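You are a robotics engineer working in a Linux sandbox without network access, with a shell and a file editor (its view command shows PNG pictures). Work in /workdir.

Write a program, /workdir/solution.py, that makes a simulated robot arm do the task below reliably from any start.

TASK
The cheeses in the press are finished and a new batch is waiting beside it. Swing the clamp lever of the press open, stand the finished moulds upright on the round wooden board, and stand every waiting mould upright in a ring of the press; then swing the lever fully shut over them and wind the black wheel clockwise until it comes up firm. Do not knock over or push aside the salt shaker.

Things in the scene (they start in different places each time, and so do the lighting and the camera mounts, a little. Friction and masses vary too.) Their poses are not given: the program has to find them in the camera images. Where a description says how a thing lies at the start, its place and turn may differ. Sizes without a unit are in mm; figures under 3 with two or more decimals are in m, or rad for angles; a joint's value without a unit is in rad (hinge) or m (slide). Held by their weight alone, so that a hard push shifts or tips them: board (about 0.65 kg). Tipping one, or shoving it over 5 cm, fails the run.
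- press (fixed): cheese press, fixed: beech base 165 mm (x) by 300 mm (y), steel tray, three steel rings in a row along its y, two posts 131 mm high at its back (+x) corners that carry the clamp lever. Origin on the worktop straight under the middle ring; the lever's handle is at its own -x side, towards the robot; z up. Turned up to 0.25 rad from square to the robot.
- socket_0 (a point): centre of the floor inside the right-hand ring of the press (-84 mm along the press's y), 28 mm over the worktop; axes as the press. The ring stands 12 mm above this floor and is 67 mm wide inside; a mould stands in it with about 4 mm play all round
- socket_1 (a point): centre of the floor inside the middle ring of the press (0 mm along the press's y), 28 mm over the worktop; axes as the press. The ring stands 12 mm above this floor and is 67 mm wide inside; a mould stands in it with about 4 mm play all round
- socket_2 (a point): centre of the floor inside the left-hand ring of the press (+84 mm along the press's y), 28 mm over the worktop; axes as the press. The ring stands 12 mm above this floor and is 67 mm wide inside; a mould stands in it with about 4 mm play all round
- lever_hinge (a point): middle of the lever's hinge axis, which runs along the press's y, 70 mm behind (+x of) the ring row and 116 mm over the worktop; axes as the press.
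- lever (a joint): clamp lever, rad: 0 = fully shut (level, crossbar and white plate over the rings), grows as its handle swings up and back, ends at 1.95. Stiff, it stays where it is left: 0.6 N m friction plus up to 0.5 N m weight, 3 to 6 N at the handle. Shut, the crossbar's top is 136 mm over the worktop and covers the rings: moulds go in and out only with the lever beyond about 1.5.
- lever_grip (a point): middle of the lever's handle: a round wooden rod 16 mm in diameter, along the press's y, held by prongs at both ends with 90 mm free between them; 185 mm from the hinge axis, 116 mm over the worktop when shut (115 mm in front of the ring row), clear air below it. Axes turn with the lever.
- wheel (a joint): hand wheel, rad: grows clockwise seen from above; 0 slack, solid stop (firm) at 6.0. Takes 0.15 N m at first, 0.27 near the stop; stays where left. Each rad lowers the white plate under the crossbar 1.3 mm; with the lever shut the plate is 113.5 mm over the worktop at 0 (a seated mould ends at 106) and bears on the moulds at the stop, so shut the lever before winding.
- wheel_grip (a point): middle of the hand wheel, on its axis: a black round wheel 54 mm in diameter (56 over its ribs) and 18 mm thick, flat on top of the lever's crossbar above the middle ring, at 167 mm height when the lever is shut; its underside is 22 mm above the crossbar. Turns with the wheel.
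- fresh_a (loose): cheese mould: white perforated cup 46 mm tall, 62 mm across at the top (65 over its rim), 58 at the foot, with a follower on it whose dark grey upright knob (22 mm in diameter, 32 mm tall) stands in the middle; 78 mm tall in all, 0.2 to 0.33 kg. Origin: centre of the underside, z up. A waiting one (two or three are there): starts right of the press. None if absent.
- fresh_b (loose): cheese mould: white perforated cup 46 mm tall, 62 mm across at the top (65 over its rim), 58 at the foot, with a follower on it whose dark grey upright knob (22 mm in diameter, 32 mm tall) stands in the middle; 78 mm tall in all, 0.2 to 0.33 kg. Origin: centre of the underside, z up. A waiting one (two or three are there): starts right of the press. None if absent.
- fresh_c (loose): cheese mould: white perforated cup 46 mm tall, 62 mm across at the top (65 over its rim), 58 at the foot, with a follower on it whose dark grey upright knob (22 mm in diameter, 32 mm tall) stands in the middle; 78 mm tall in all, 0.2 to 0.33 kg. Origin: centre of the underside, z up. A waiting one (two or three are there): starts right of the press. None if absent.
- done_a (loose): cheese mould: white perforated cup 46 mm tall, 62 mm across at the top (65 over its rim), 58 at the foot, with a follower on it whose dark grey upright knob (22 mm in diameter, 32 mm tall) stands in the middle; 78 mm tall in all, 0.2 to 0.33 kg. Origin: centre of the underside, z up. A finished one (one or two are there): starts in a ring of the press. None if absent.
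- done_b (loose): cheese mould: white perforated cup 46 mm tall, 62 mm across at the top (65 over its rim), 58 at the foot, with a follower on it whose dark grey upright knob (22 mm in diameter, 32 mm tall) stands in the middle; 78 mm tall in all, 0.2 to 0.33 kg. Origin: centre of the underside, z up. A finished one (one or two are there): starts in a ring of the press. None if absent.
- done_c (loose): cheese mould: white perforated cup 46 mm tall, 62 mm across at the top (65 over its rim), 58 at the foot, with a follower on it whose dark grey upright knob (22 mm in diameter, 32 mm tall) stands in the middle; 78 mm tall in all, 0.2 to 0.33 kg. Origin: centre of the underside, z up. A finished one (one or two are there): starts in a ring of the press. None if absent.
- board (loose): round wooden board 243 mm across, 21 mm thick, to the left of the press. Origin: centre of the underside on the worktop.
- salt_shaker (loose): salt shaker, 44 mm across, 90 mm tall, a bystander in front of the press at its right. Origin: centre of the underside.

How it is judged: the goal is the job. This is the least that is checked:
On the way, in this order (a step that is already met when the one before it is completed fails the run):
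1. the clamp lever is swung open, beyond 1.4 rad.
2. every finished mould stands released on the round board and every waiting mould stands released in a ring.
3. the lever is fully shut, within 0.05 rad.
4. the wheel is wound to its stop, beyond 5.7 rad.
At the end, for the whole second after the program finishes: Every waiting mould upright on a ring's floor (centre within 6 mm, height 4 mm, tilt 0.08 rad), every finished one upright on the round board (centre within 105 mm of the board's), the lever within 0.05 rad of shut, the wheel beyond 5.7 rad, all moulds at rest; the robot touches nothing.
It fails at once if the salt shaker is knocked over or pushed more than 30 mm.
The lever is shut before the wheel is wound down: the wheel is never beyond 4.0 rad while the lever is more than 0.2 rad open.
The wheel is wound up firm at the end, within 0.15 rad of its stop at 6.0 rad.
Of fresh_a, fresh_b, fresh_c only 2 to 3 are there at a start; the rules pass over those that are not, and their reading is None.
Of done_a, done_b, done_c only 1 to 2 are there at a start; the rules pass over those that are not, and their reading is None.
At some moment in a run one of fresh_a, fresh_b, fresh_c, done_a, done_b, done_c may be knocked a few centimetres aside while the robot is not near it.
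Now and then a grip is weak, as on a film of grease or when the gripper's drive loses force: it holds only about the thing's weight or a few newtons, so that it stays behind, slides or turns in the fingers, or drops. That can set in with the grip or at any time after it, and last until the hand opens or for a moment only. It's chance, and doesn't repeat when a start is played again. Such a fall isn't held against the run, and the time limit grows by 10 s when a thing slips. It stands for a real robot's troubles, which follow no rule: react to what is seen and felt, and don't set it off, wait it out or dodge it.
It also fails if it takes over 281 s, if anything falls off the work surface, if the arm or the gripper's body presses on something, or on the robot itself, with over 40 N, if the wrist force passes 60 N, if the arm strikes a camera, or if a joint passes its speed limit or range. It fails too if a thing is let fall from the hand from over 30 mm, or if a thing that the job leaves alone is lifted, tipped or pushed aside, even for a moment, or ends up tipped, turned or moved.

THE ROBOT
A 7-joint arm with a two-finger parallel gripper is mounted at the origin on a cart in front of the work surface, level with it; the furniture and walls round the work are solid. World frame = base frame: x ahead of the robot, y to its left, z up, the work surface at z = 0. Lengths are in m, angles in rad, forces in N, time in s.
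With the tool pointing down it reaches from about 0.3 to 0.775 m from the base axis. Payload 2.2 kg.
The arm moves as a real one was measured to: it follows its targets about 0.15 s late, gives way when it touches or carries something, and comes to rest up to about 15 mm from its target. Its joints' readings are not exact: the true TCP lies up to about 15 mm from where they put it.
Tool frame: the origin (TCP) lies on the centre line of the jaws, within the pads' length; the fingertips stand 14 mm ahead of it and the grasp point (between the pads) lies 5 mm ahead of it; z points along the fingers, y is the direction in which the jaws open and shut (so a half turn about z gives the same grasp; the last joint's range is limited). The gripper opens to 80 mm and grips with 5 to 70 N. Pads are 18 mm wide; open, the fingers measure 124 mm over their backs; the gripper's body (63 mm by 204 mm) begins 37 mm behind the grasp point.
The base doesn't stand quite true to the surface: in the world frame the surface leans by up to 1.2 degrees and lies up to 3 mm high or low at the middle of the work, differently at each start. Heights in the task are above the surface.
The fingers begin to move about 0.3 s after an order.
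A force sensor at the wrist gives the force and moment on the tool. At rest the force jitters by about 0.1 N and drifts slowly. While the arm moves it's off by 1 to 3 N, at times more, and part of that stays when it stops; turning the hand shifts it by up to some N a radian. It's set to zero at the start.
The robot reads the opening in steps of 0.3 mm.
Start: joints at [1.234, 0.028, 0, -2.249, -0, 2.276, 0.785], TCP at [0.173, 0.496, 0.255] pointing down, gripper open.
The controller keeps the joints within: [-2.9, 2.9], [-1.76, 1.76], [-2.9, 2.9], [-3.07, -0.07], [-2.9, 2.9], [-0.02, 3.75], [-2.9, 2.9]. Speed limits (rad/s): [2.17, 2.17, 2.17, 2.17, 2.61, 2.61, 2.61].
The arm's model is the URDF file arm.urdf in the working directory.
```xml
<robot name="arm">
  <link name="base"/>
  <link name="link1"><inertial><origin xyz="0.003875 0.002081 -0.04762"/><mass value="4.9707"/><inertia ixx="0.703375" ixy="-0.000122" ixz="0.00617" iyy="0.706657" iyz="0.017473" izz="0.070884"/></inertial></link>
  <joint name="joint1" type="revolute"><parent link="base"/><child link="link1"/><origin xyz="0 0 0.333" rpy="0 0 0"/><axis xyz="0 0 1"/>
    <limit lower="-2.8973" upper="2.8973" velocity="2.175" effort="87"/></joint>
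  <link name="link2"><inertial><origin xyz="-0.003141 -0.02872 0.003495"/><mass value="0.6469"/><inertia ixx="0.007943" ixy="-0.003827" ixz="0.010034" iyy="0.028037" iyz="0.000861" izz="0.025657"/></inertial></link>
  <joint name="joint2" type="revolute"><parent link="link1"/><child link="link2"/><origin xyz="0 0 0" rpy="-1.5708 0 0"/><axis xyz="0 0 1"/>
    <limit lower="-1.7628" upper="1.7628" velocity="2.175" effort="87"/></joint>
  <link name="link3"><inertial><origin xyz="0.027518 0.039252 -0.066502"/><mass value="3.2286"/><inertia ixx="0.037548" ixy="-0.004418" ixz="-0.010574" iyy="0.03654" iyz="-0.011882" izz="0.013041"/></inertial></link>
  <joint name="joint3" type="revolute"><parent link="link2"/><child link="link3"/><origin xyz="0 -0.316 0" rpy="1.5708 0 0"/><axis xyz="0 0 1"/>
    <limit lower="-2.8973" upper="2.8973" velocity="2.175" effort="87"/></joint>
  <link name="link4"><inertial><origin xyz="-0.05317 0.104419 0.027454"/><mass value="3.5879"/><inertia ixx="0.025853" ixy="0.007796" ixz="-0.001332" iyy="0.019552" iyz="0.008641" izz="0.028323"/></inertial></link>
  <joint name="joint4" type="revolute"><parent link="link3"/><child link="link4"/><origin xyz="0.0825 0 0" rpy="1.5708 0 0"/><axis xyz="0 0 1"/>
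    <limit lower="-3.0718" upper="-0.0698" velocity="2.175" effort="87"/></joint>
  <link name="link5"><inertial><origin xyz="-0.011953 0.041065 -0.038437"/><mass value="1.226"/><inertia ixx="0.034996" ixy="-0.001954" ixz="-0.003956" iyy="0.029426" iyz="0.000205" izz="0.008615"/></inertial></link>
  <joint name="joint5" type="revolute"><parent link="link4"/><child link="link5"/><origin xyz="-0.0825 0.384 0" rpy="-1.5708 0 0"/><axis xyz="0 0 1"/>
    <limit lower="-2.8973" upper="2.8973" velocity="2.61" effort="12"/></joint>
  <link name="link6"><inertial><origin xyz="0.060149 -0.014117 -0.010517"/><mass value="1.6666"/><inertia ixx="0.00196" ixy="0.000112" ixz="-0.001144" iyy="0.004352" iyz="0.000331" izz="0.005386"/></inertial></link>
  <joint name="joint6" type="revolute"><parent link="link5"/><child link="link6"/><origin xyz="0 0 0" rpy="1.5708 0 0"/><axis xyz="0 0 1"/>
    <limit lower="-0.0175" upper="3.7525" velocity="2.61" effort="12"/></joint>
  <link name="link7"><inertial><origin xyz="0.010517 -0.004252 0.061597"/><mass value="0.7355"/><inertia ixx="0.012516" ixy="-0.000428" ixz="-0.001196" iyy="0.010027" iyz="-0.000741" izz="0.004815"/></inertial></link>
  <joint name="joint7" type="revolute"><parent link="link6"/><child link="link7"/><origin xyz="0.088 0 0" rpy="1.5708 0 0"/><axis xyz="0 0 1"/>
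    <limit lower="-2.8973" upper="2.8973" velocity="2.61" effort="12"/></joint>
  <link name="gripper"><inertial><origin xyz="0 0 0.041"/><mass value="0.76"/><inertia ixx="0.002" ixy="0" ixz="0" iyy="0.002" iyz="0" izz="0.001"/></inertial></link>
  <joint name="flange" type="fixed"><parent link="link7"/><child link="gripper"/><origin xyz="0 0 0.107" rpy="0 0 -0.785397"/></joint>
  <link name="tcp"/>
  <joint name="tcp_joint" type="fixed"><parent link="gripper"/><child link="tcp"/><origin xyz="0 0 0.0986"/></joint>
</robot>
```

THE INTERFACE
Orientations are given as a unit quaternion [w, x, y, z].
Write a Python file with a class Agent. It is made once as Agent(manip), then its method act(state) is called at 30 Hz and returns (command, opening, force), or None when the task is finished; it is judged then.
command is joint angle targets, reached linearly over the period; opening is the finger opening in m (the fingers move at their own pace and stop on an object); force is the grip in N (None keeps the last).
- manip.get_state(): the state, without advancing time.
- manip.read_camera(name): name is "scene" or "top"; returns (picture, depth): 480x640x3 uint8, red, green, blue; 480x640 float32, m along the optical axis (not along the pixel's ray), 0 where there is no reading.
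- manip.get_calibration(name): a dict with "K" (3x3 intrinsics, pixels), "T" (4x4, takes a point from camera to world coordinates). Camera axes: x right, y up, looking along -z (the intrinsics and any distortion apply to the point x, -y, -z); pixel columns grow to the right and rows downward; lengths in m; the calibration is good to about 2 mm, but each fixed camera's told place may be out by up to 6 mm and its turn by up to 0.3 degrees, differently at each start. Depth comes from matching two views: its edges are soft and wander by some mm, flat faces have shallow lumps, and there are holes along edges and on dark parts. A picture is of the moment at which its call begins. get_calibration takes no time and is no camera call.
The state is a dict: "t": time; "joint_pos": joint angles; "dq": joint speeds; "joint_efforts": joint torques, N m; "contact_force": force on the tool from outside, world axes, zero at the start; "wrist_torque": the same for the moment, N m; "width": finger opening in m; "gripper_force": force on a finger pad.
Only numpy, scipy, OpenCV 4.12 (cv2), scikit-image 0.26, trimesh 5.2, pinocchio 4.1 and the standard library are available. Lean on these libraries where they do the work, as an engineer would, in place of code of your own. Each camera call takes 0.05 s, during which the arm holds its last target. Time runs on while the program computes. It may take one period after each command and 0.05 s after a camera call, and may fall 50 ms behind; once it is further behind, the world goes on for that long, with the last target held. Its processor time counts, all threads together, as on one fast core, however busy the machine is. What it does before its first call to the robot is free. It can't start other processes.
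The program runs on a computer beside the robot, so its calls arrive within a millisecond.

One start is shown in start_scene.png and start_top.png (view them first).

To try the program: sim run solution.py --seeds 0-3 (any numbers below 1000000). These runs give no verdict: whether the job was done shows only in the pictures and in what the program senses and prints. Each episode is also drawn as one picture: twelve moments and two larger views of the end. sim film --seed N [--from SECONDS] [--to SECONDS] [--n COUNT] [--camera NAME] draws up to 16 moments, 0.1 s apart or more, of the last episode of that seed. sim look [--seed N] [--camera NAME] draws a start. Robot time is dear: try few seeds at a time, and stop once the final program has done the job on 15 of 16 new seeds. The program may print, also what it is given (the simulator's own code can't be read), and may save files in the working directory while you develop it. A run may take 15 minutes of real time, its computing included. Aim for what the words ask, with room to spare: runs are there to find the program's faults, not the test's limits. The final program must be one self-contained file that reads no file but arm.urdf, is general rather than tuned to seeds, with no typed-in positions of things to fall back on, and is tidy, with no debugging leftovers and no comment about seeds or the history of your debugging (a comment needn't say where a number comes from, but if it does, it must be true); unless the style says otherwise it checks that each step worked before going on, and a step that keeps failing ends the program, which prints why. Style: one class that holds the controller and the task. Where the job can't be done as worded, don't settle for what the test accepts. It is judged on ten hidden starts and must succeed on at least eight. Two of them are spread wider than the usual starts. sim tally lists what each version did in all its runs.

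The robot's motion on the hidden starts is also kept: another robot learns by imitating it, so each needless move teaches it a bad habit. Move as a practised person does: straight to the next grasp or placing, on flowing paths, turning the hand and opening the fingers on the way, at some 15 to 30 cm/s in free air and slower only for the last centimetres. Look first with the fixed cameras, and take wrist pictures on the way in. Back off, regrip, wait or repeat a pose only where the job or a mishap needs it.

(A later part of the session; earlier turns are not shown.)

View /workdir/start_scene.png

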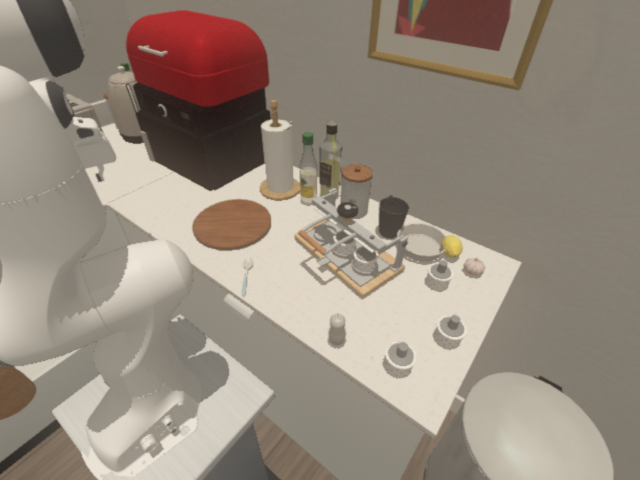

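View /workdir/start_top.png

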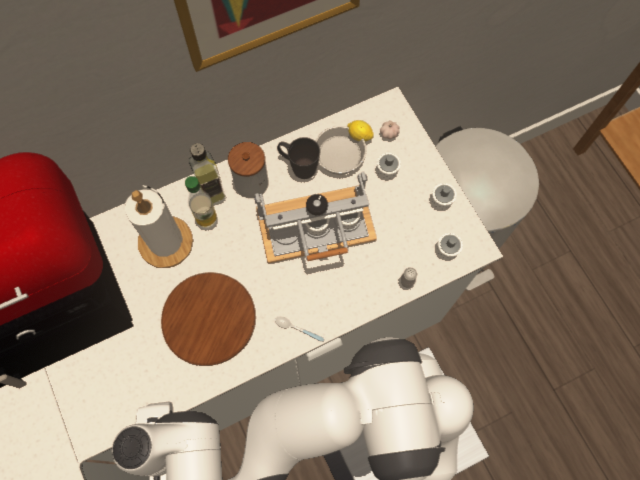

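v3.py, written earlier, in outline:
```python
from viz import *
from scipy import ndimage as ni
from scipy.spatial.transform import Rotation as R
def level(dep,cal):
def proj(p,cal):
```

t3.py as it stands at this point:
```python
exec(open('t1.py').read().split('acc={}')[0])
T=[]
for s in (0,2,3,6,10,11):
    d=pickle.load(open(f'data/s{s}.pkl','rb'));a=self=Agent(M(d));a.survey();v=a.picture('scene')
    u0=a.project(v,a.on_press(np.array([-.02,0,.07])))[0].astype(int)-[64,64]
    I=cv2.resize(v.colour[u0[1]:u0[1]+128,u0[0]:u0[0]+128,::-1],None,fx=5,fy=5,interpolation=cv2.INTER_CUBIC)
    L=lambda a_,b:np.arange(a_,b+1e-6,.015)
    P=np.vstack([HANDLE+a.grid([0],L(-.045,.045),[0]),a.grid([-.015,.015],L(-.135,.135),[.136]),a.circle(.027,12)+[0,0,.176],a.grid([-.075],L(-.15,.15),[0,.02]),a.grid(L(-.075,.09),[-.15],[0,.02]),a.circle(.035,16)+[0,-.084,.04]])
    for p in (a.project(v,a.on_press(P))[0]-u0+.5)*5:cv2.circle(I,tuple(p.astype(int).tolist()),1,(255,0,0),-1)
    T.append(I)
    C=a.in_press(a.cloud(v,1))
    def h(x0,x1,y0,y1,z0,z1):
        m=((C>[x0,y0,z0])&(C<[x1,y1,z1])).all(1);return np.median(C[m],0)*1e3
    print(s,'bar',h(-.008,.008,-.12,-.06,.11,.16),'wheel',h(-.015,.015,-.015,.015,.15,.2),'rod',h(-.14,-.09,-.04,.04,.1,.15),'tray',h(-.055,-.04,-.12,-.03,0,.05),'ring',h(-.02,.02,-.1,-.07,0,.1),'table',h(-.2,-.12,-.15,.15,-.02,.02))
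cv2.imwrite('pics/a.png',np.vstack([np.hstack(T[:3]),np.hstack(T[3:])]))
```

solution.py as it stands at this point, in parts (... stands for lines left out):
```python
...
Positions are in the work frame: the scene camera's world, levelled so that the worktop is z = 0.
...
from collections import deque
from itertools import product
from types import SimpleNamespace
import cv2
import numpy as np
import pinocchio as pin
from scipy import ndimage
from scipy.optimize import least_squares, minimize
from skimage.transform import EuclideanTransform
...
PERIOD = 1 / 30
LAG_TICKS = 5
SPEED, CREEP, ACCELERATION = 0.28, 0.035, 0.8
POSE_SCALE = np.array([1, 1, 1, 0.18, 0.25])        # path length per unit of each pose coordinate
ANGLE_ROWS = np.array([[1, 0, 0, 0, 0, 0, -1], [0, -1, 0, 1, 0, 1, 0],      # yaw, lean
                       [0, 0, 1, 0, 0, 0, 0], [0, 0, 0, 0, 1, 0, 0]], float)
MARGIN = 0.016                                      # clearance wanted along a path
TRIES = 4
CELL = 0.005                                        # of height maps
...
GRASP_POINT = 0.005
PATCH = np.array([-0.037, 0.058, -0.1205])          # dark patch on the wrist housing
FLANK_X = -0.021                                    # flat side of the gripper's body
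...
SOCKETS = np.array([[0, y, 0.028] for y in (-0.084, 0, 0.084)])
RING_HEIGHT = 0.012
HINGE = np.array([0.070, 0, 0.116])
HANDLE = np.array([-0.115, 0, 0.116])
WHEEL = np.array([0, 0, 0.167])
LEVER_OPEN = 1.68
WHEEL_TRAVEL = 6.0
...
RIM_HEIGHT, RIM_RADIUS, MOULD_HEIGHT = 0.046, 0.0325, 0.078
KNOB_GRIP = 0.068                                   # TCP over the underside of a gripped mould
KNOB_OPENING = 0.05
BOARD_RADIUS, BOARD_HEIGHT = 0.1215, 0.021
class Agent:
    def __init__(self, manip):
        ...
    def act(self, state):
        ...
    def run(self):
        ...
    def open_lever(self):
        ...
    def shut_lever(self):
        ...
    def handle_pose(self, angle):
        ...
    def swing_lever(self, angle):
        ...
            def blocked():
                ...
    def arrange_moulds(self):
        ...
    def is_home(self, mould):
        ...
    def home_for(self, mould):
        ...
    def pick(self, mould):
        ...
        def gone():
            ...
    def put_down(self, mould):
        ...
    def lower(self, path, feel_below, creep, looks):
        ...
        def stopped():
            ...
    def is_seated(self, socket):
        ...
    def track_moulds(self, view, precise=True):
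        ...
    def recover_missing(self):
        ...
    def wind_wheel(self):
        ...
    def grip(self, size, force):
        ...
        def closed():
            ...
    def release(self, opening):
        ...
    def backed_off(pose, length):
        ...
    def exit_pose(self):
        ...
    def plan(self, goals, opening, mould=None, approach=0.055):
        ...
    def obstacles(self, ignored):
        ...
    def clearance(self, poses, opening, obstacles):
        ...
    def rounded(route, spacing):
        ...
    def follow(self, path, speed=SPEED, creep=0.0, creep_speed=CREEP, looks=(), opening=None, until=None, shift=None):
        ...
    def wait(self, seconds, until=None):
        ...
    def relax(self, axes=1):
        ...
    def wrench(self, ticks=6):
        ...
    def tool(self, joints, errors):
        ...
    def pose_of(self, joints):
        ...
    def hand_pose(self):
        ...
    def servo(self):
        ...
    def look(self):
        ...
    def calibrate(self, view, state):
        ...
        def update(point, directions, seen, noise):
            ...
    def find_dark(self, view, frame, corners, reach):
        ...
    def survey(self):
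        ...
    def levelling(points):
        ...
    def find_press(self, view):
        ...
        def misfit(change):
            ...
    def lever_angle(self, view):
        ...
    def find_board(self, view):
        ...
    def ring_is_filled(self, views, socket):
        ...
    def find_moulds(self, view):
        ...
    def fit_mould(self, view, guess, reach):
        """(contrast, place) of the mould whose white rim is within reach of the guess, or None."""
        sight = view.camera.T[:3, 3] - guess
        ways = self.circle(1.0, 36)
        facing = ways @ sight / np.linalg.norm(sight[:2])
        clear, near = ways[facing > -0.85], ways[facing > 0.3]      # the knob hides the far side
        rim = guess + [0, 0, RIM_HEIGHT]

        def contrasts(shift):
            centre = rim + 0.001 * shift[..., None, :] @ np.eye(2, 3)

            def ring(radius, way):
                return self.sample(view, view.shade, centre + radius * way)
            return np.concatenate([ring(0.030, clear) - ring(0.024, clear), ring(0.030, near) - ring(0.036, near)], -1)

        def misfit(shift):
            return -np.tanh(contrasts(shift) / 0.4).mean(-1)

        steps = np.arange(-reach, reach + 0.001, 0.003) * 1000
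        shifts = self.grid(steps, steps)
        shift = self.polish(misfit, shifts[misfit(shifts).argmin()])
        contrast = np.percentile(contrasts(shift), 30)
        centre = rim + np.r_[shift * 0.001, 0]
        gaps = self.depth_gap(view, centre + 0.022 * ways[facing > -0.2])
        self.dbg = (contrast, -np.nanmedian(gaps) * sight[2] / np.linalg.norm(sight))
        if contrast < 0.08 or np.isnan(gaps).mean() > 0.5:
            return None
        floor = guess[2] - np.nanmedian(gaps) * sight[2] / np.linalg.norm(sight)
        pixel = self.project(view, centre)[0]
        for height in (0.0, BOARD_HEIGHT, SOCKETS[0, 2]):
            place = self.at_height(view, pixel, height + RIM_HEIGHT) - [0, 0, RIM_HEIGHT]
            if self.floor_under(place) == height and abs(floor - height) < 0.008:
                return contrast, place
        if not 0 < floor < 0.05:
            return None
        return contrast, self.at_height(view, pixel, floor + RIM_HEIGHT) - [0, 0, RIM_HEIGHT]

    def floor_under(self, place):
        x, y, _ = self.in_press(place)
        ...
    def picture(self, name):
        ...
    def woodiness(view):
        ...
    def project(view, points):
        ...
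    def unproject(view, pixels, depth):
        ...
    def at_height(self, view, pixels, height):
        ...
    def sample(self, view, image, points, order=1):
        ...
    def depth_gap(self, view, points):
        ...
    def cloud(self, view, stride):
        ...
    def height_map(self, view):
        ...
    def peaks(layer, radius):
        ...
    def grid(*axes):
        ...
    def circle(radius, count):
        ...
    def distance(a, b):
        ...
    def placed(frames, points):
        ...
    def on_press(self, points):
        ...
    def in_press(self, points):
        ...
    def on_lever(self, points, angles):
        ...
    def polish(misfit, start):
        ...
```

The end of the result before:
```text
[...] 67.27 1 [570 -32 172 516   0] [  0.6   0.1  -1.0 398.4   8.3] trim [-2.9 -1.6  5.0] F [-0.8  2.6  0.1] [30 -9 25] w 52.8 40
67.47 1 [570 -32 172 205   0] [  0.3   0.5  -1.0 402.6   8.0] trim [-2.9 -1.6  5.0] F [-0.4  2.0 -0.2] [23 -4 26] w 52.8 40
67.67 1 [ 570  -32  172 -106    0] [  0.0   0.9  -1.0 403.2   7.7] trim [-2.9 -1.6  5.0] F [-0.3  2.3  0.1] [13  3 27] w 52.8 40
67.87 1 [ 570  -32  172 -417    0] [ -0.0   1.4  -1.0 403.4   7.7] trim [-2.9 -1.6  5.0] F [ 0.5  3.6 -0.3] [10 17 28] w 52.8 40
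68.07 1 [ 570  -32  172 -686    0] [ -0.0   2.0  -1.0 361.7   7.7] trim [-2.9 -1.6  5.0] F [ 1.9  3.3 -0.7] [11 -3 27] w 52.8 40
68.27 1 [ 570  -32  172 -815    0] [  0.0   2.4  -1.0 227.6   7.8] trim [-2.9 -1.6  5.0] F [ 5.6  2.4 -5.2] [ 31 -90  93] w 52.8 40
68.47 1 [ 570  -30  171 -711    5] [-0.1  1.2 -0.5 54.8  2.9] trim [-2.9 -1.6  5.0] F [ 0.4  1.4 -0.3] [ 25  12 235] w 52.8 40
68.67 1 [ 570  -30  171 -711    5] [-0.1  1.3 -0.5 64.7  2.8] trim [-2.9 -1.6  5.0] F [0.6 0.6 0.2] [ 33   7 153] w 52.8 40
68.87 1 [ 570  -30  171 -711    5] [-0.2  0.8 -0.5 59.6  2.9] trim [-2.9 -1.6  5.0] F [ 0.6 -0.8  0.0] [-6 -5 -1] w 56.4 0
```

```bash
cd /workdir; export OMP_NUM_THREADS=1 OPENBLAS_NUM_THREADS=1; cat > ident.py <<'E'
import pickle,numpy as np,pinocchio as pin
from scipy.optimize import nnls,lsq_linear
np.set_printoptions(linewidth=220,suppress=True,precision=2)
m=pin.buildModelFromUrdf('arm.urdf');d=m.createData();F=m.getFrameId('tcp');G=m.getFrameId('gripper')
logs=[pickle.load(open('data/p-0.0199.pkl','rb'))['log'],[(l['st'],l['cmd']) for l in pickle.load(open('data/r-0.0199.pkl','rb'))['log']]]
def build(delay,fr):
  A=[];B=[];W=[]
  for L in logs:
    t=np.array([s['t'] for s,_ in L]);q=np.array([s['joint_pos'] for s,_ in L]);c=np.array([x for _,x in L]);v=np.array([s['dq'] for s,_ in L])
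    for k in range(6,len(L)-3):
        if abs(t[k+2]-t[k-6]-8/30)>1e-3: continue
        s=L[k][0];vv=(q[k+1]-q[k-1])*15;a=(v[k+1]-v[k-1])*15
        qc=np.array([np.interp(k-1-delay*30,np.arange(len(c)),c[:,j]) for j in range(7)]);e=qc-q[k]
        Jt=pin.computeFrameJacobian(m,d,q[k],F,pin.LOCAL_WORLD_ALIGNED);J=pin.computeFrameJacobian(m,d,q[k],fr,pin.LOCAL_WORLD_ALIGNED)
        if s['gripper_force']>1 and abs(s['width']-.021)>.002: continue
        ext=Jt[2]*(-2.7 if s['gripper_force']>1 else 0)
        y=pin.rnea(m,d,q[k],vv,a)-pin.computeGeneralizedGravity(m,d,q[k])-ext
        P=J[:3].T@J[:3];R=J[3:].T@J[3:]
        X=np.c_[np.diag(e),-np.diag(vv),-np.diag(np.sign(vv)),P@e,R@e,-P@vv,-R@vv,-a,np.eye(7),Jt[2]]
        k_=abs(vv)>.02;A.append(X[k_]);B.append(y[k_]);W.append(np.where(k_)[0])
  return np.vstack(A),np.concatenate(B),np.concatenate(W)
for fr in(F,G):
  for delay in(0,.02,.04):
    A,B,W=build(delay,fr)
    for fix in(0,1):
        if fix:
            K=np.array([40,30,50,25,35,25,10.]);x=np.r_[K,np.linalg.lstsq(A[:,7:],B-A[:,:7]@K)[0]]
        else: x=np.linalg.lstsq(A,B)[0]
        r=A@x-B;print(fr,delay,'rms %.3f'%r.std(),'K',x[:7],'D',x[7:14],'Fc',x[14:21],'\n      cart',x[21:26],'bias',x[26:])
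L=logs[0]
for k in(195,260,300):
    s,c=L[k];print(s['joint_efforts']-pin.computeGeneralizedGravity(m,d,s['joint_pos']),(c-s['joint_pos'])*1e3)
E
python3 ident.py
```

```text
19 0 rms 0.444 K [20.74 28.58 31.86 -8.58 -0.   12.88 -1.44] D [ 5.11  4.7   3.31 -0.47  0.    1.71 -0.25] Fc [ 0.47  0.98  0.42  0.19 -0.    0.5  -0.  ] 
      cart [292.14   0.67  28.51   0.11  -0.02] bias [ 0.05  0.29 -0.02 -0.17  0.    0.11  0.   -0.37]
19 0 rms 0.503 K [40. 30. 50. 25. 35. 25. 10.] D [ 8.55  5.25  4.43  6.45 -0.    3.4   1.59] Fc [ 0.74  1.05  0.66  0.6  -0.    0.92  0.3 ] 
      cart [309.42   6.01  26.64   1.37   0.19] bias [ 0.07  0.43 -0.04 -0.13  0.    0.14 -0.06 -0.22]
19 0.02 rms 0.396 K [33.4  34.28 39.82 -4.48 -0.   21.14  4.61] D [ 6.36  5.49  3.89  0.53 -0.    2.54  0.62] Fc [0.66 1.08 0.52 0.34 0.   0.76 0.12] 
      cart [356.97   1.81  29.35   0.44   0.06] bias [ 0.07  0.31 -0.05 -0.1   0.    0.17 -0.03 -0.71]
19 0.02 rms 0.441 K [40. 30. 50. 25. 35. 25. 10.] D [7.63 5.1  4.84 5.94 0.   2.93 1.38] Fc [0.75 1.04 0.68 0.71 0.   0.97 0.32] 
      cart [374.75   6.7   28.44   1.39   0.15] bias [ 0.08  0.44 -0.05 -0.11 -0.    0.16 -0.07 -0.47]
19 0.04 rms 0.346 K [49.78 39.92 45.02 -0.45  0.   29.37  9.89] D [ 7.43  6.21  3.28  1.36 -0.    3.09  1.17] Fc [0.87 1.14 0.62 0.49 0.   1.01 0.23] 
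      cart [431.18   2.47  29.09   0.64   0.09] bias [ 0.09  0.29 -0.08  0.01  0.    0.25 -0.05 -1.15]
19 0.04 rms 0.386 K [40. 30. 50. 25. 35. 25. 10.] D [ 6.64  5.03  4.03  5.43 -0.    2.47  1.18] Fc [0.76 1.01 0.71 0.83 0.   1.   0.33] 
      cart [448.99   6.77  29.     1.27   0.1 ] bias [ 0.09  0.4  -0.06 -0.04  0.    0.2  -0.07 -0.84]
17 0 rms 0.427 K [ 5.13 16.31 19.03 -4.44 -0.    4.19 -7.37] D [ 2.32  2.93  4.91  0.34  0.    0.58 -1.17] Fc [ 0.27  0.96  0.23  0.15 -0.    0.17 -0.03] 
      cart [332.73   4.26  35.56   0.6   -0.07] bias [ 0.04  0.24  0.04 -0.18  0.    0.03  0.02 -0.45]
17 0 rms 0.483 K [40. 30. 50. 25. 35. 25. 10.] D [8.2  5.67 4.92 6.58 0.   3.62 1.64] Fc [ 0.76  1.24  0.57  0.47 -0.    0.76  0.33] 
      cart [339.96   8.    31.52   1.69   0.23] bias [ 0.07  0.17 -0.01  0.09 -0.    0.17 -0.07 -0.88]
17 0.02 rms 0.370 K [12.05 18.75 26.4   1.93 -0.   10.11 -1.93] D [ 3.09  3.54  6.07  1.69 -0.    1.24 -0.25] Fc [ 0.4   1.06  0.31  0.31 -0.    0.38  0.13] 
      cart [414.93   7.07  37.52   1.11   0.01] bias [ 0.06  0.24  0.02 -0.1   0.    0.08 -0.02 -0.85]
17 0.02 rms 0.402 K [40. 30. 50. 25. 35. 25. 10.] D [7.29 5.65 5.84 6.14 0.   3.15 1.43] Fc [ 0.77  1.27  0.58  0.56 -0.    0.8   0.38] 
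      cart [418.93  10.15  34.04   1.91   0.2 ] bias [ 0.08  0.17 -0.01  0.13 -0.    0.19 -0.08 -1.22]
17 0.04 rms 0.299 K [21.36 20.39 31.96  9.73  0.   15.75  4.38] D [3.79 4.13 6.16 3.04 0.   1.65 0.58] Fc [0.55 1.14 0.42 0.49 0.   0.58 0.3 ] 
      cart [516.03  10.42  38.33   1.6    0.07] bias [ 0.08  0.19  0.01  0.02  0.    0.14 -0.06 -1.39]
17 0.04 rms 0.315 K [40. 30. 50. 25. 35. 25. 10.] D [ 6.28  5.76  5.64  5.72 -0.    2.68  1.24] Fc [ 0.78  1.3   0.62  0.66 -0.    0.84  0.43] 
      cart [513.21  12.11  35.36   2.01   0.16] bias [ 0.1   0.12 -0.02  0.21 -0.    0.22 -0.09 -1.7 ]
[-1.2  -1.23  0.19  1.78 -0.23 -0.78 -0.49] [-16.06   1.15  14.12  18.72   0.01 -36.44 -18.78]
[-0.26 -0.49 -0.42  1.55  0.26 -1.02  0.52] [  2.9    6.77  -1.67  23.23   0.02 -39.45  25.45]
[-0.98 -0.38 -0.11  1.52 -0.08 -0.86 -0.34] [-10.13   6.78   9.19  21.63   0.   -34.7  -11.42]
```

```bash
cd /workdir; export OMP_NUM_THREADS=1 OPENBLAS_NUM_THREADS=1; cat > ident2.py <<'E'
exec(open('ident.py').read().split('for fr in(F,G)')[0])
K=np.array([40,30,50,25,35,25,10.]);D=np.array([4,6,5,5,3,2,1.])
for delay in(.04,.05,.06,.07,.08):
    A,B,W=build(delay,G)
    A2=np.c_[A[:,:7]@K,A[:,7:14]@D,A[:,14:]]
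    x=np.linalg.lstsq(A2[:,1:],B-A2[:,0])[0];r=A2[:,1:]@x+A2[:,0]-B
    print(delay,'%.3f'%r.std(),x[0],x[1:8],x[8:13],x[13:],[round(r[W==j].std(),2) for j in (0,1,2,3,5,6)])
E
python3 ident2.py
cat > surr.py <<'E'
import pickle,numpy as np,pinocchio as pin
m=pin.buildModelFromUrdf('arm.urdf');d=m.createData();F=m.getFrameId('tcp');G=m.getFrameId('gripper')
class Arm:
    K=np.diag([40,30,50,25,35,25,10.]);D=np.diag([4,6,5,5,3,2,1.]);Kx=np.repeat([750,15.],3);Dx=np.repeat([37,2.],3)
    def __init__(s,q,Fc=(.85,1.3,.75,.9,.9,1.0,.55),delay=.06,mass=.2):
        s.q=q.copy();s.v=np.zeros(7);s.t=0;s.T=[-1,0];s.C=[q.copy(),q.copy()];s.Fc=np.array(Fc);s.delay=delay;s.mass=mass;s.load=0;s.f=np.zeros(7)
    def step(s,c,dt,n=5):
        s.T=s.T[-8:]+[s.t+dt];s.C=s.C[-8:]+[c.copy()];h=dt/n;C=np.array(s.C)
        J=pin.computeFrameJacobian(m,d,s.q,G,pin.LOCAL_WORLD_ALIGNED);M=pin.crba(m,d,s.q);M=np.triu(M)+np.triu(M,1).T+.1*np.eye(7)
        K=s.K+J.T*s.Kx@J;D=s.D+J.T*s.Dx@J;Ai=np.linalg.inv(M+h*D)*h
        b=pin.rnea(m,d,s.q,s.v,0*s.v)-pin.computeGeneralizedGravity(m,d,s.q)+J[2]*9.81*(s.mass+s.load)
        for i in range(n):
            s.t+=h;qc=np.array([np.interp(s.t-s.delay-h/2,s.T,x) for x in C.T])
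            v=Ai@(M@s.v/h+K@(qc-s.q)-b+s.f)
            for it in range(4):
                for j in range(7):
                    f=min(s.Fc[j],max(-s.Fc[j],s.f[j]-v[j]/Ai[j,j]));v=v+Ai[:,j]*(f-s.f[j]);s.f[j]=f
            s.v=v;s.q=s.q+h*v
def fk(q): pin.framesForwardKinematics(m,d,q);return d.oMf[F].translation.copy()
if __name__=='__main__':
    from scipy.optimize import least_squares
    np.set_printoptions(linewidth=220,suppress=True,precision=3)
    L=pickle.load(open('data/p-0.0199.pkl','rb'))['log']
    def res(x):
        a=Arm(L[0][0]['joint_pos'],np.r_[x[:4],.9,x[4:6]],x[6],x[7]);a.Kx=np.repeat([x[8]*1000,x[9]*10],3);R=[]
        for k in range(len(L)-1):
            a.step(L[k][1],1/30);ex=L[k+1][0]['t']-L[k][0]['t']-1/30
            if ex>1e-3:a.step(L[k][1],ex,10)
            q=L[k+1][0]['joint_pos'];R.append(np.r_[fk(a.q)-fk(q),(a.q-q)*.2]*1e3)
        return np.array(R)
    r=least_squares(lambda x:res(x).ravel(),[.85,1.3,.75,.9,1,.55,.06,.2,.75,1.5],diff_step=.03,max_nfev=8);print(r.x,res(r.x).std(0),abs(res(r.x)).max(0))
E
time python3 surr.py
```

```text
0.04 0.353 1.1541921074189365 [ 1.25  0.99  0.54  0.64 -0.    0.9   0.41] [519.95  10.35  37.61   1.83   0.16] [ 0.17  0.06 -0.03  0.25 -0.    0.24 -0.08 -1.82] [np.float64(0.38), np.float64(0.56), np.float64(0.29), np.float64(0.32), np.float64(0.17), np.float64(0.09)]
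0.05 0.301 1.1119998998457696 [1.14 1.07 0.57 0.69 0.   0.88 0.42] [570.53  11.35  37.     1.83   0.13] [ 0.16  0.03 -0.03  0.29 -0.    0.25 -0.09 -2.08] [np.float64(0.29), np.float64(0.5), np.float64(0.23), np.float64(0.27), np.float64(0.14), np.float64(0.08)]
0.06 0.257 1.0728853819359891 [ 1.03  1.16  0.58  0.74 -0.    0.86  0.42] [622.53  12.29  35.61   1.79   0.11] [ 0.15 -0.01 -0.03  0.35  0.    0.27 -0.09 -2.37] [np.float64(0.2), np.float64(0.45), np.float64(0.17), np.float64(0.22), np.float64(0.12), np.float64(0.07)]
0.07 0.235 1.0350071253049857 [ 0.9   1.23  0.57  0.78 -0.    0.83  0.42] [670.05  13.08  33.     1.72   0.07] [ 0.13 -0.05 -0.03  0.41  0.    0.28 -0.1  -2.64] [np.float64(0.14), np.float64(0.42), np.float64(0.17), np.float64(0.2), np.float64(0.11), np.float64(0.05)]
0.08 0.242 0.9955218822425467 [0.78 1.28 0.56 0.81 0.   0.8  0.41] [708.1   13.65  28.93   1.6    0.03] [ 0.12 -0.08 -0.02  0.45  0.    0.28 -0.1  -2.84] [np.float64(0.16), np.float64(0.43), np.float64(0.21), np.float64(0.2), np.float64(0.12), np.float64(0.04)]
[1.071 0.923 0.57  0.877 0.992 0.445 0.07  0.253 0.681 1.427] [0.404 0.836 0.534 0.281 0.52  0.301 0.39  0.001 0.522 0.682] [2.545 2.77  2.438 1.044 2.318 0.919 2.189 0.006 2.419 2.819]

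real	1m7.671s
user	1m7.418s
sys	0m0.177s
```

```bash
cd /workdir; export OMP_NUM_THREADS=1 OPENBLAS_NUM_THREADS=1; cat > rp.py <<'E'
import time,pickle,numpy as np,cv2,sys
from solution import *
from v3 import ortho
np.set_printoptions(linewidth=220,suppress=True,precision=1,floatmode='fixed')
class M:
    def __init__(s,k):
        s.d=pickle.load(open(f'data/r{k}.pkl','rb'));s.F=[pickle.load(open(f'data/r{k}_{i:02d}.pkl','rb')) for i in range(s.d['n'])];s.i=0
    def get_calibration(s,n):return s.d[n+'_cal']
    def read_camera(s,n):s.i+=1;return s.F[s.i-1]['pic']
if __name__=='__main__':
  m=M(sys.argv[1]);a=Agent(m);a.survey();T=[];O=[]
  for i,f in enumerate(m.F):
    if i<2 or f['name']!='scene':continue
    m.i=i;v=a.picture('scene');a.calibrate(v,f['st']);fr=a.tool(f['st']['joint_pos'],a.errors)[0]
    print(i,'%.1f'%f['st']['t'],int(f['held']),(fr.translation*1e3).round(),'lev %.2f'%a.lever_angle(v),*['%s %.0f|'%(x[1]*1e3,x[2]) for x in a.inn],end=' ')
    g=fr.act(np.array([0,0,.068]));r=a.fit_mould(v,g,.012);print(np.array(a.dbg)*1e3,r and (a.at_height(v,a.project(v,r[1]+[0,0,.046])[0],g[2]+.046)-g)[:2]*1e3)
    u0=np.clip(a.project(v,fr.translation)[0].astype(int)-[53,60],0,500)
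    I=cv2.resize(v.colour[u0[1]:u0[1]+106,u0[0]:u0[0]+106,::-1],None,fx=3,fy=3,interpolation=cv2.INTER_CUBIC)
    w=f['st']['width']/2;P=np.vstack([PATCH,a.grid([-.009,.009],[-w,w],[.014])])@fr.rotation.T+fr.translation
    for p in (a.project(v,P)[0]-u0+.5)*3:cv2.circle(I,tuple(p.astype(int).tolist()),1,(255,0,255),-1)
    cv2.putText(I,str(i),(3,15),0,.5,(0,0,255));T.append(I)
  T+=[T[0]*0]*(-len(T)%6);cv2.imwrite('pics/a.png',np.vstack([np.hstack(T[i:i+6]) for i in range(0,len(T),6)]))
E
python3 rp.py -0.0199
```

View /workdir/pics/a.png

```text
2 2.0 0 [343.0 164.0 199.0] lev 0.04 [ 1.8 -0.6 -3.5] 1| [-0.2] 0| [  -6.8 -163.1] None
3 2.5 0 [394.0  51.0 187.0] lev 0.03 [ 0.5 -1.2  2.4] 1| [-0.3] 0| [-2.2 -1.8] 3| [   0.1 -176.8] None
4 6.6 0 [656.0 -51.0 302.0] lev 1.67 [ 1.5 -3.9  5.9] 5| [0.5] 0| [-2.3 -3.5] None
5 8.9 0 [566.0  21.0 225.0] lev 1.67 [-3.7  1.9 -7.8] 16| [0.8] 0| [   0.4 -145.6] None
6 11.2 0 [579.0  84.0 145.0] lev 1.67 [-2.0  1.6 -0.4] 3| [-0.3] 0| [ -23.2 -124.8] None
8 12.3 0 [571.0  78.0 223.0] lev 1.67 [-1.7  0.9 -2.3] 2| [-1.0] 0| [ 3.8 -0.8] 5| [   6.9 -116.3] None
10 14.4 0 [ 393.0 -245.0  221.0] lev 0.88 [ 0.2 -0.6 -2.3] 1| [0.5] 0| [ 4.7 -0.4] 6| [  -0.5 -177.5] None
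11 15.8 0 [533.0 -17.0 172.0] lev 1.67 [-1.7  0.3 -1.3] 2| [-0.1] 0| [ 1.8 -0.0] 1| [  8.3 -71.6] None
12 18.9 1 [473.0 310.0 144.0] lev 1.67 [-1.1  1.5  4.4] 4| [0.2] 0| [-10.7   1.7] None
13 20.5 0 [451.0 364.0  89.0] lev 1.67 [-0.6  0.9 -1.8] 1| [-1.9] 1| [25.0  0.8] None
14 22.4 0 [539.0  52.0 163.0] lev 1.67 [-1.1 -0.1  0.5] 1| [0.3] 0| [ 2.3 -0.7] 2| [   2.9 -143.6] None
15 25.6 1 [473.0 217.0 145.0] lev 1.67 [-0.5  0.6 -3.8] 2| [0.2] 0| [35.0  2.8] None
16 27.2 0 [450.0 273.0  90.0] lev 1.67 [-2.0 -1.8 -1.8] 4| [0.1] 0| [5.4 1.8] None
17 30.1 0 [ 566.0 -245.0  190.0] lev 1.70 [ 1.9 -1.4 -1.2] 3| [1.1] 0| [-0.5 -0.7] 0| [  -1.8 -164.9] None
18 33.6 1 [562.0 -12.0 147.0] lev 1.67 [-0.2  0.3  0.0] 0| [-1.2] 0| [-11.9   3.5] None
19 35.5 0 [588.0  52.0  95.0] lev 1.67 [-0.6  0.1 -0.1] 0| [-0.5] 0| [-13.5   5.1] None
20 37.6 0 [ 373.0 -272.0  161.0] lev 1.67 [-0.8 -0.1  0.0] 0| [0.9] 0| [ 2.1 -0.0] 2| [  -2.9 -136.4] None
21 40.8 1 [525.0 -80.0 149.0] lev 1.67 [-0.2  0.3 -2.1] 1| [-0.8] 0| [53.1  0.9] None
22 42.5 0 [568.0 -33.0  97.0] lev 1.67 [-0.8 -0.1 -0.8] 0| [-1.5] 1| [5.7 2.5] None
23 44.4 0 [ 471.0 -343.0  165.0] lev 1.56 [-0.7 -0.5 -2.2] 1| [1.3] 1| [ 2.9 -0.6] 3| [  -0.6 -136.8] None
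24 47.4 1 [ 535.0 -179.0  141.0] lev 1.67 [-0.6 -0.3 -1.5] 1| [1.0] 0| [22.4  3.1] None
25 48.5 1 [ 543.0 -113.0  106.0] lev 0.79 [ 0.0 -0.0  1.4] 0| [-1.5] 1| [12.3  4.1] None
26 50.5 0 [ 549.0 -113.0   96.0] lev 1.59 [-0.2  0.1  2.0] 1| [-0.9] 0| [9.0 2.8] None
28 52.3 0 [573.0 -33.0 361.0] lev 1.67 [ 0.6 -0.1  2.4] 1| [0.1] 0| [ 4.2 -1.3] 7| [  -6.4 -169.6] None
29 52.8 0 [617.0 -45.0 358.0] lev 1.66 [ 1.8 -0.4 -0.5] 2| [1.3] 1| [-1.1 -1.6] 1| [  -4.9 -122.6] None
30 57.6 0 [452.0  -1.0 117.0] lev -0.03 [ 1.6 -1.0  0.4] 2| [-0.6] 0| [-2.9  3.5] None
31 58.7 0 [509.0 -20.0 209.0] lev -0.02 [ 1.2 -0.2 -1.5] 1| [1.1] 0| [-13.4 -58.7] None
32 63.3 0 [572.0 -31.0 173.0] lev 0.03 [-15.4  16.6] None
33 69.0 0 [570.0 -32.0 171.0] lev -0.01 [-2.8  1.5 -1.7] 5| [2.7] 3| [ 2.8 20.8] None
```

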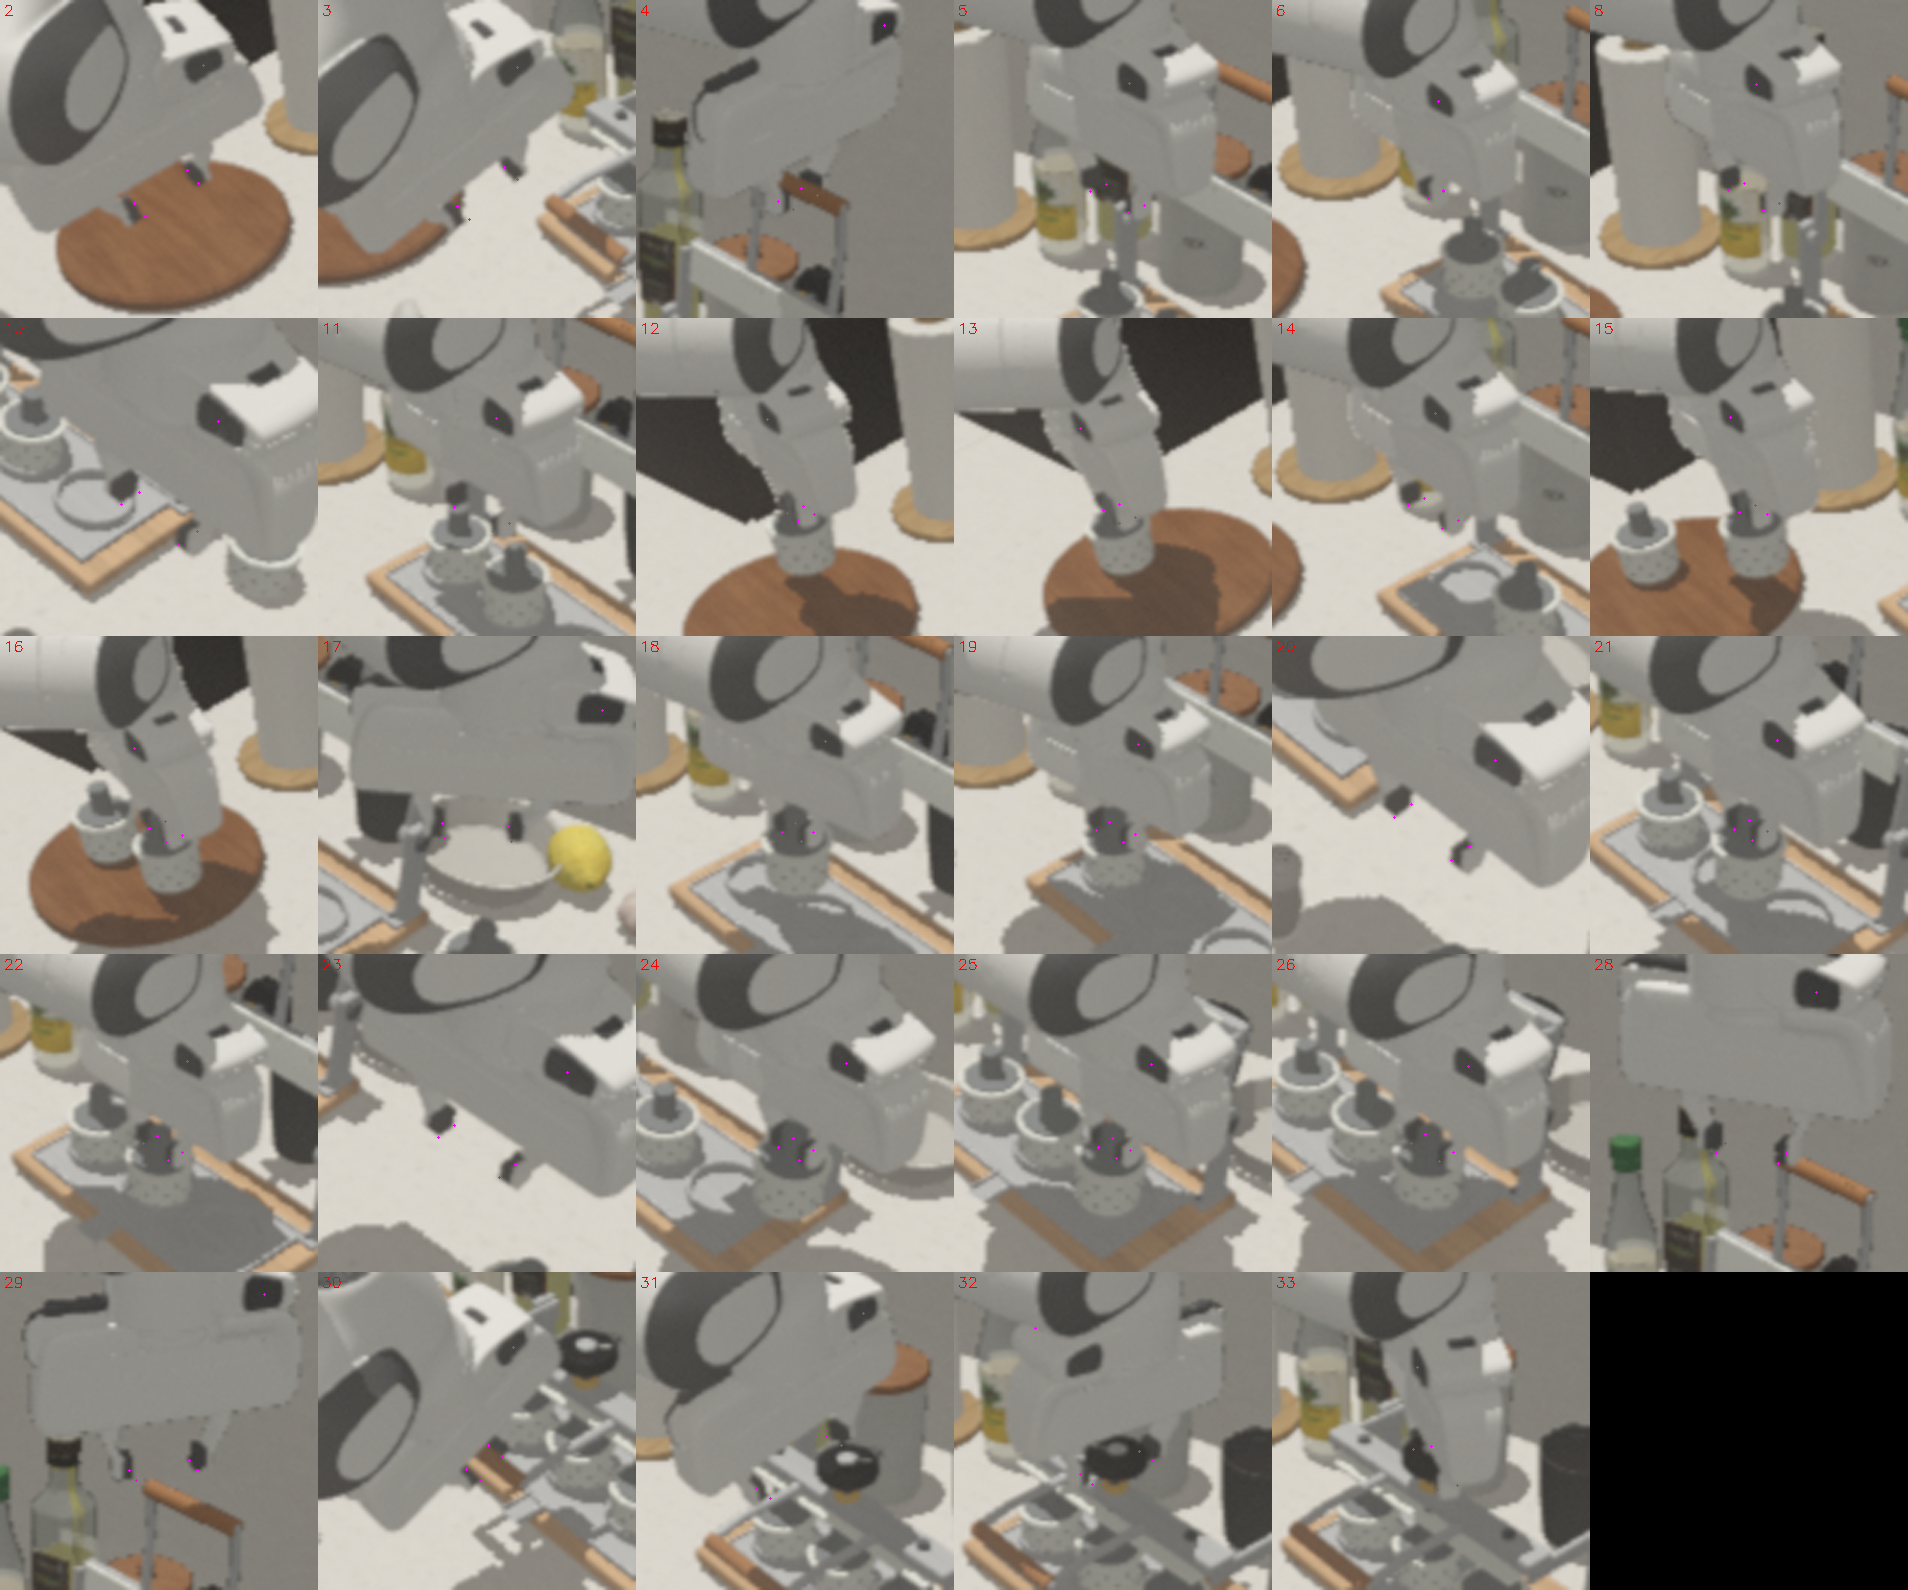

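```bash
cd /workdir; export OMP_NUM_THREADS=1 OPENBLAS_NUM_THREADS=1; cat > ed.py <<'E'
s=open('/workdir/solution.py').read()
def between(a,b,new):
    global s
    i=s.index(a);j=s.index(b,i);s=s[:i]+new+s[j:]
def rep(a,b):
    global s
    assert s.count(a)==1,(s.count(a),a);s=s.replace(a,b)
def save(): open('/workdir/solution.py','w').write(s)
E
python3 - <<'E'
from ed import *
between('        def contrasts(shift)','        pixel = self.project(view, centre)[0]','''        def contrasts(shift):
            """How much lighter the rim is than the follower inside it and the wall below it."""
            centre = rim + 0.001 * shift[..., None, :] @ np.eye(2, 3)

            def ring(radius, way):
                return self.sample(view, view.shade, centre + radius * way)
            return ring(0.030, clear) - ring(0.024, clear), ring(0.030, near) - ring(0.036, near)

        def misfit(shift):
            inner, outer = contrasts(shift)
            return -np.tanh(inner / 0.25) @ weights - 0.15 * np.tanh(outer / 0.4).mean(-1)

        steps = np.arange(-reach, reach + 0.001, 0.003) * 1000
        shifts = self.grid(steps, steps)
        shift = self.polish(misfit, shifts[misfit(shifts).argmin()])
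        contrast = np.percentile(contrasts(shift)[0][weights >= weights.mean()], 25)
        centre = rim + np.r_[shift * 0.001, 0]
        rise = -sight[2] / self.project(view, guess)[1]
        lid = rise * self.depth_gap(view, centre + 0.022 * ways[facing > -0.2])
        knob = rise * self.depth_gap(view, centre + self.circle(0.005, 6) + [0, 0, 0.028])
        self.dbg = (contrast, -misfit(shift), np.nanmedian(lid), np.nanstd(lid), np.nanmedian(knob) - np.nanmedian(lid))
        self.dbg2 = centre
        if contrast < 0.08 or np.isnan(lid).mean() > 0.5:
            return None
        floor = guess[2] + np.nanmedian(lid)
''')
rep("        rim = guess + [0, 0, RIM_HEIGHT]\n","""        weights = np.where(facing > -0.3, 1.0, 0.5)[facing > -0.85]
        weights /= weights.sum()
        rim = guess + [0, 0, RIM_HEIGHT]
""")
save()
E
cat > t4.py <<'E'
from rp import *
import warnings;warnings.simplefilter('ignore')
m=M(sys.argv[1]);a=Agent(m);a.survey();T=[]
fm=a.fit_mould
def fit(v,g,r):
    x=fm(v,g,r)
    if r<.015 or (a.dbg[0]>.03 and a.dbg[1]<.75):
        I=ortho(v.colour,vars(v.camera),[*a.dbg2[:2],0],a.dbg2[2],.06,.00075)[:160,:160,::-1].copy()
        for p in a.circle(36,16):cv2.circle(I,(int(80+p[0]),int(80+p[1])),0,(0,255,0) if x else (0,0,255),1)
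        cv2.putText(I,'%d %s %s'%(i,f['name'][0],'OK' if x else ''),(2,10),0,.4,(0,0,255));cv2.putText(I,' '.join('%.0f'%(1e3*y) for y in a.dbg),(2,155),0,.4,(255,0,0));T.append(I)
    return x
a.fit_mould=fit
for i,f in enumerate(m.F):
    m.i=i;v=a.picture(f['name']);fr=a.tool(f['st']['joint_pos'],f['errors'])[0]
    if f['held']: a.fit_mould(v,fr.act(np.array([0,0,.068])),.012);print(i,(a.dbg2-fr.act(np.array([0,0,.022])))*1e3)
    elif i%2==0 or f['name']=='top':print(i,f['name'],[(p*1e3).round().astype(int).tolist() for p in sorted(a.find_moulds(v),key=lambda p:-p[1])])
T=T[:120];T+=[T[0]*0]*(-len(T)%12);cv2.imwrite('pics/a.png',np.vstack([np.hstack(T[i:i+12]) for i in range(0,len(T),12)]))
E
python3 t4.py -0.0199
```

View /workdir/pics/a.png

```text
0 top [[576, -264, 0], [342, -316, 0], [459, -405, 0]]
2 scene [[577, -264, 0], [343, -315, 0], [461, -405, 0]]
4 scene [[589, 50, 28], [577, -264, 0], [343, -315, 0], [461, -405, 0]]
6 scene [[569, -30, 28], [577, -264, 0], [343, -315, 0], [461, -405, 0]]
7 top [[576, -264, 0], [342, -316, 0], [459, -405, 0]]
8 scene [[570, -30, 28], [577, -264, 0], [343, -315, 0], [461, -405, 0]]
9 top [[576, -264, 0], [342, -316, 0], [459, -405, 0]]
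10 scene [[592, 52, 28], [569, -30, 28], [343, -315, 0], [461, -405, 0]]
12 [-0.6  1.6  0.0]
14 scene [[444, 362, 21], [569, -29, 28], [577, -264, 0], [343, -315, 0], [461, -405, 0]]
15 [-1.8 -0.4  0.0]
16 scene [[444, 362, 21], [577, -264, 0], [343, -315, 0], [461, -405, 0]]
18 [-0.2  1.4  0.0]
20 scene [[444, 362, 21], [446, 272, 21], [461, -405, 0]]
21 [-1.0 -0.4  0.0]
22 scene [[444, 362, 21], [446, 272, 21], [586, 52, 28], [461, -405, 0]]
24 [-2.7  1.0  0.0]
25 [-1.5  0.5  0.0]
26 scene [[444, 362, 21], [446, 272, 21], [585, 52, 28], [565, -32, 28]]
27 top [[445, 363, 21], [446, 273, 21], [585, 52, 28]]
28 scene [[444, 362, 21], [446, 272, 21], [585, 52, 28], [545, -112, 28]]
30 scene [[545, -113, 28]]
32 scene [[444, 362, 21], [446, 272, 21], [545, -112, 28]]
34 top [[444, 363, 21], [446, 273, 21]]
```

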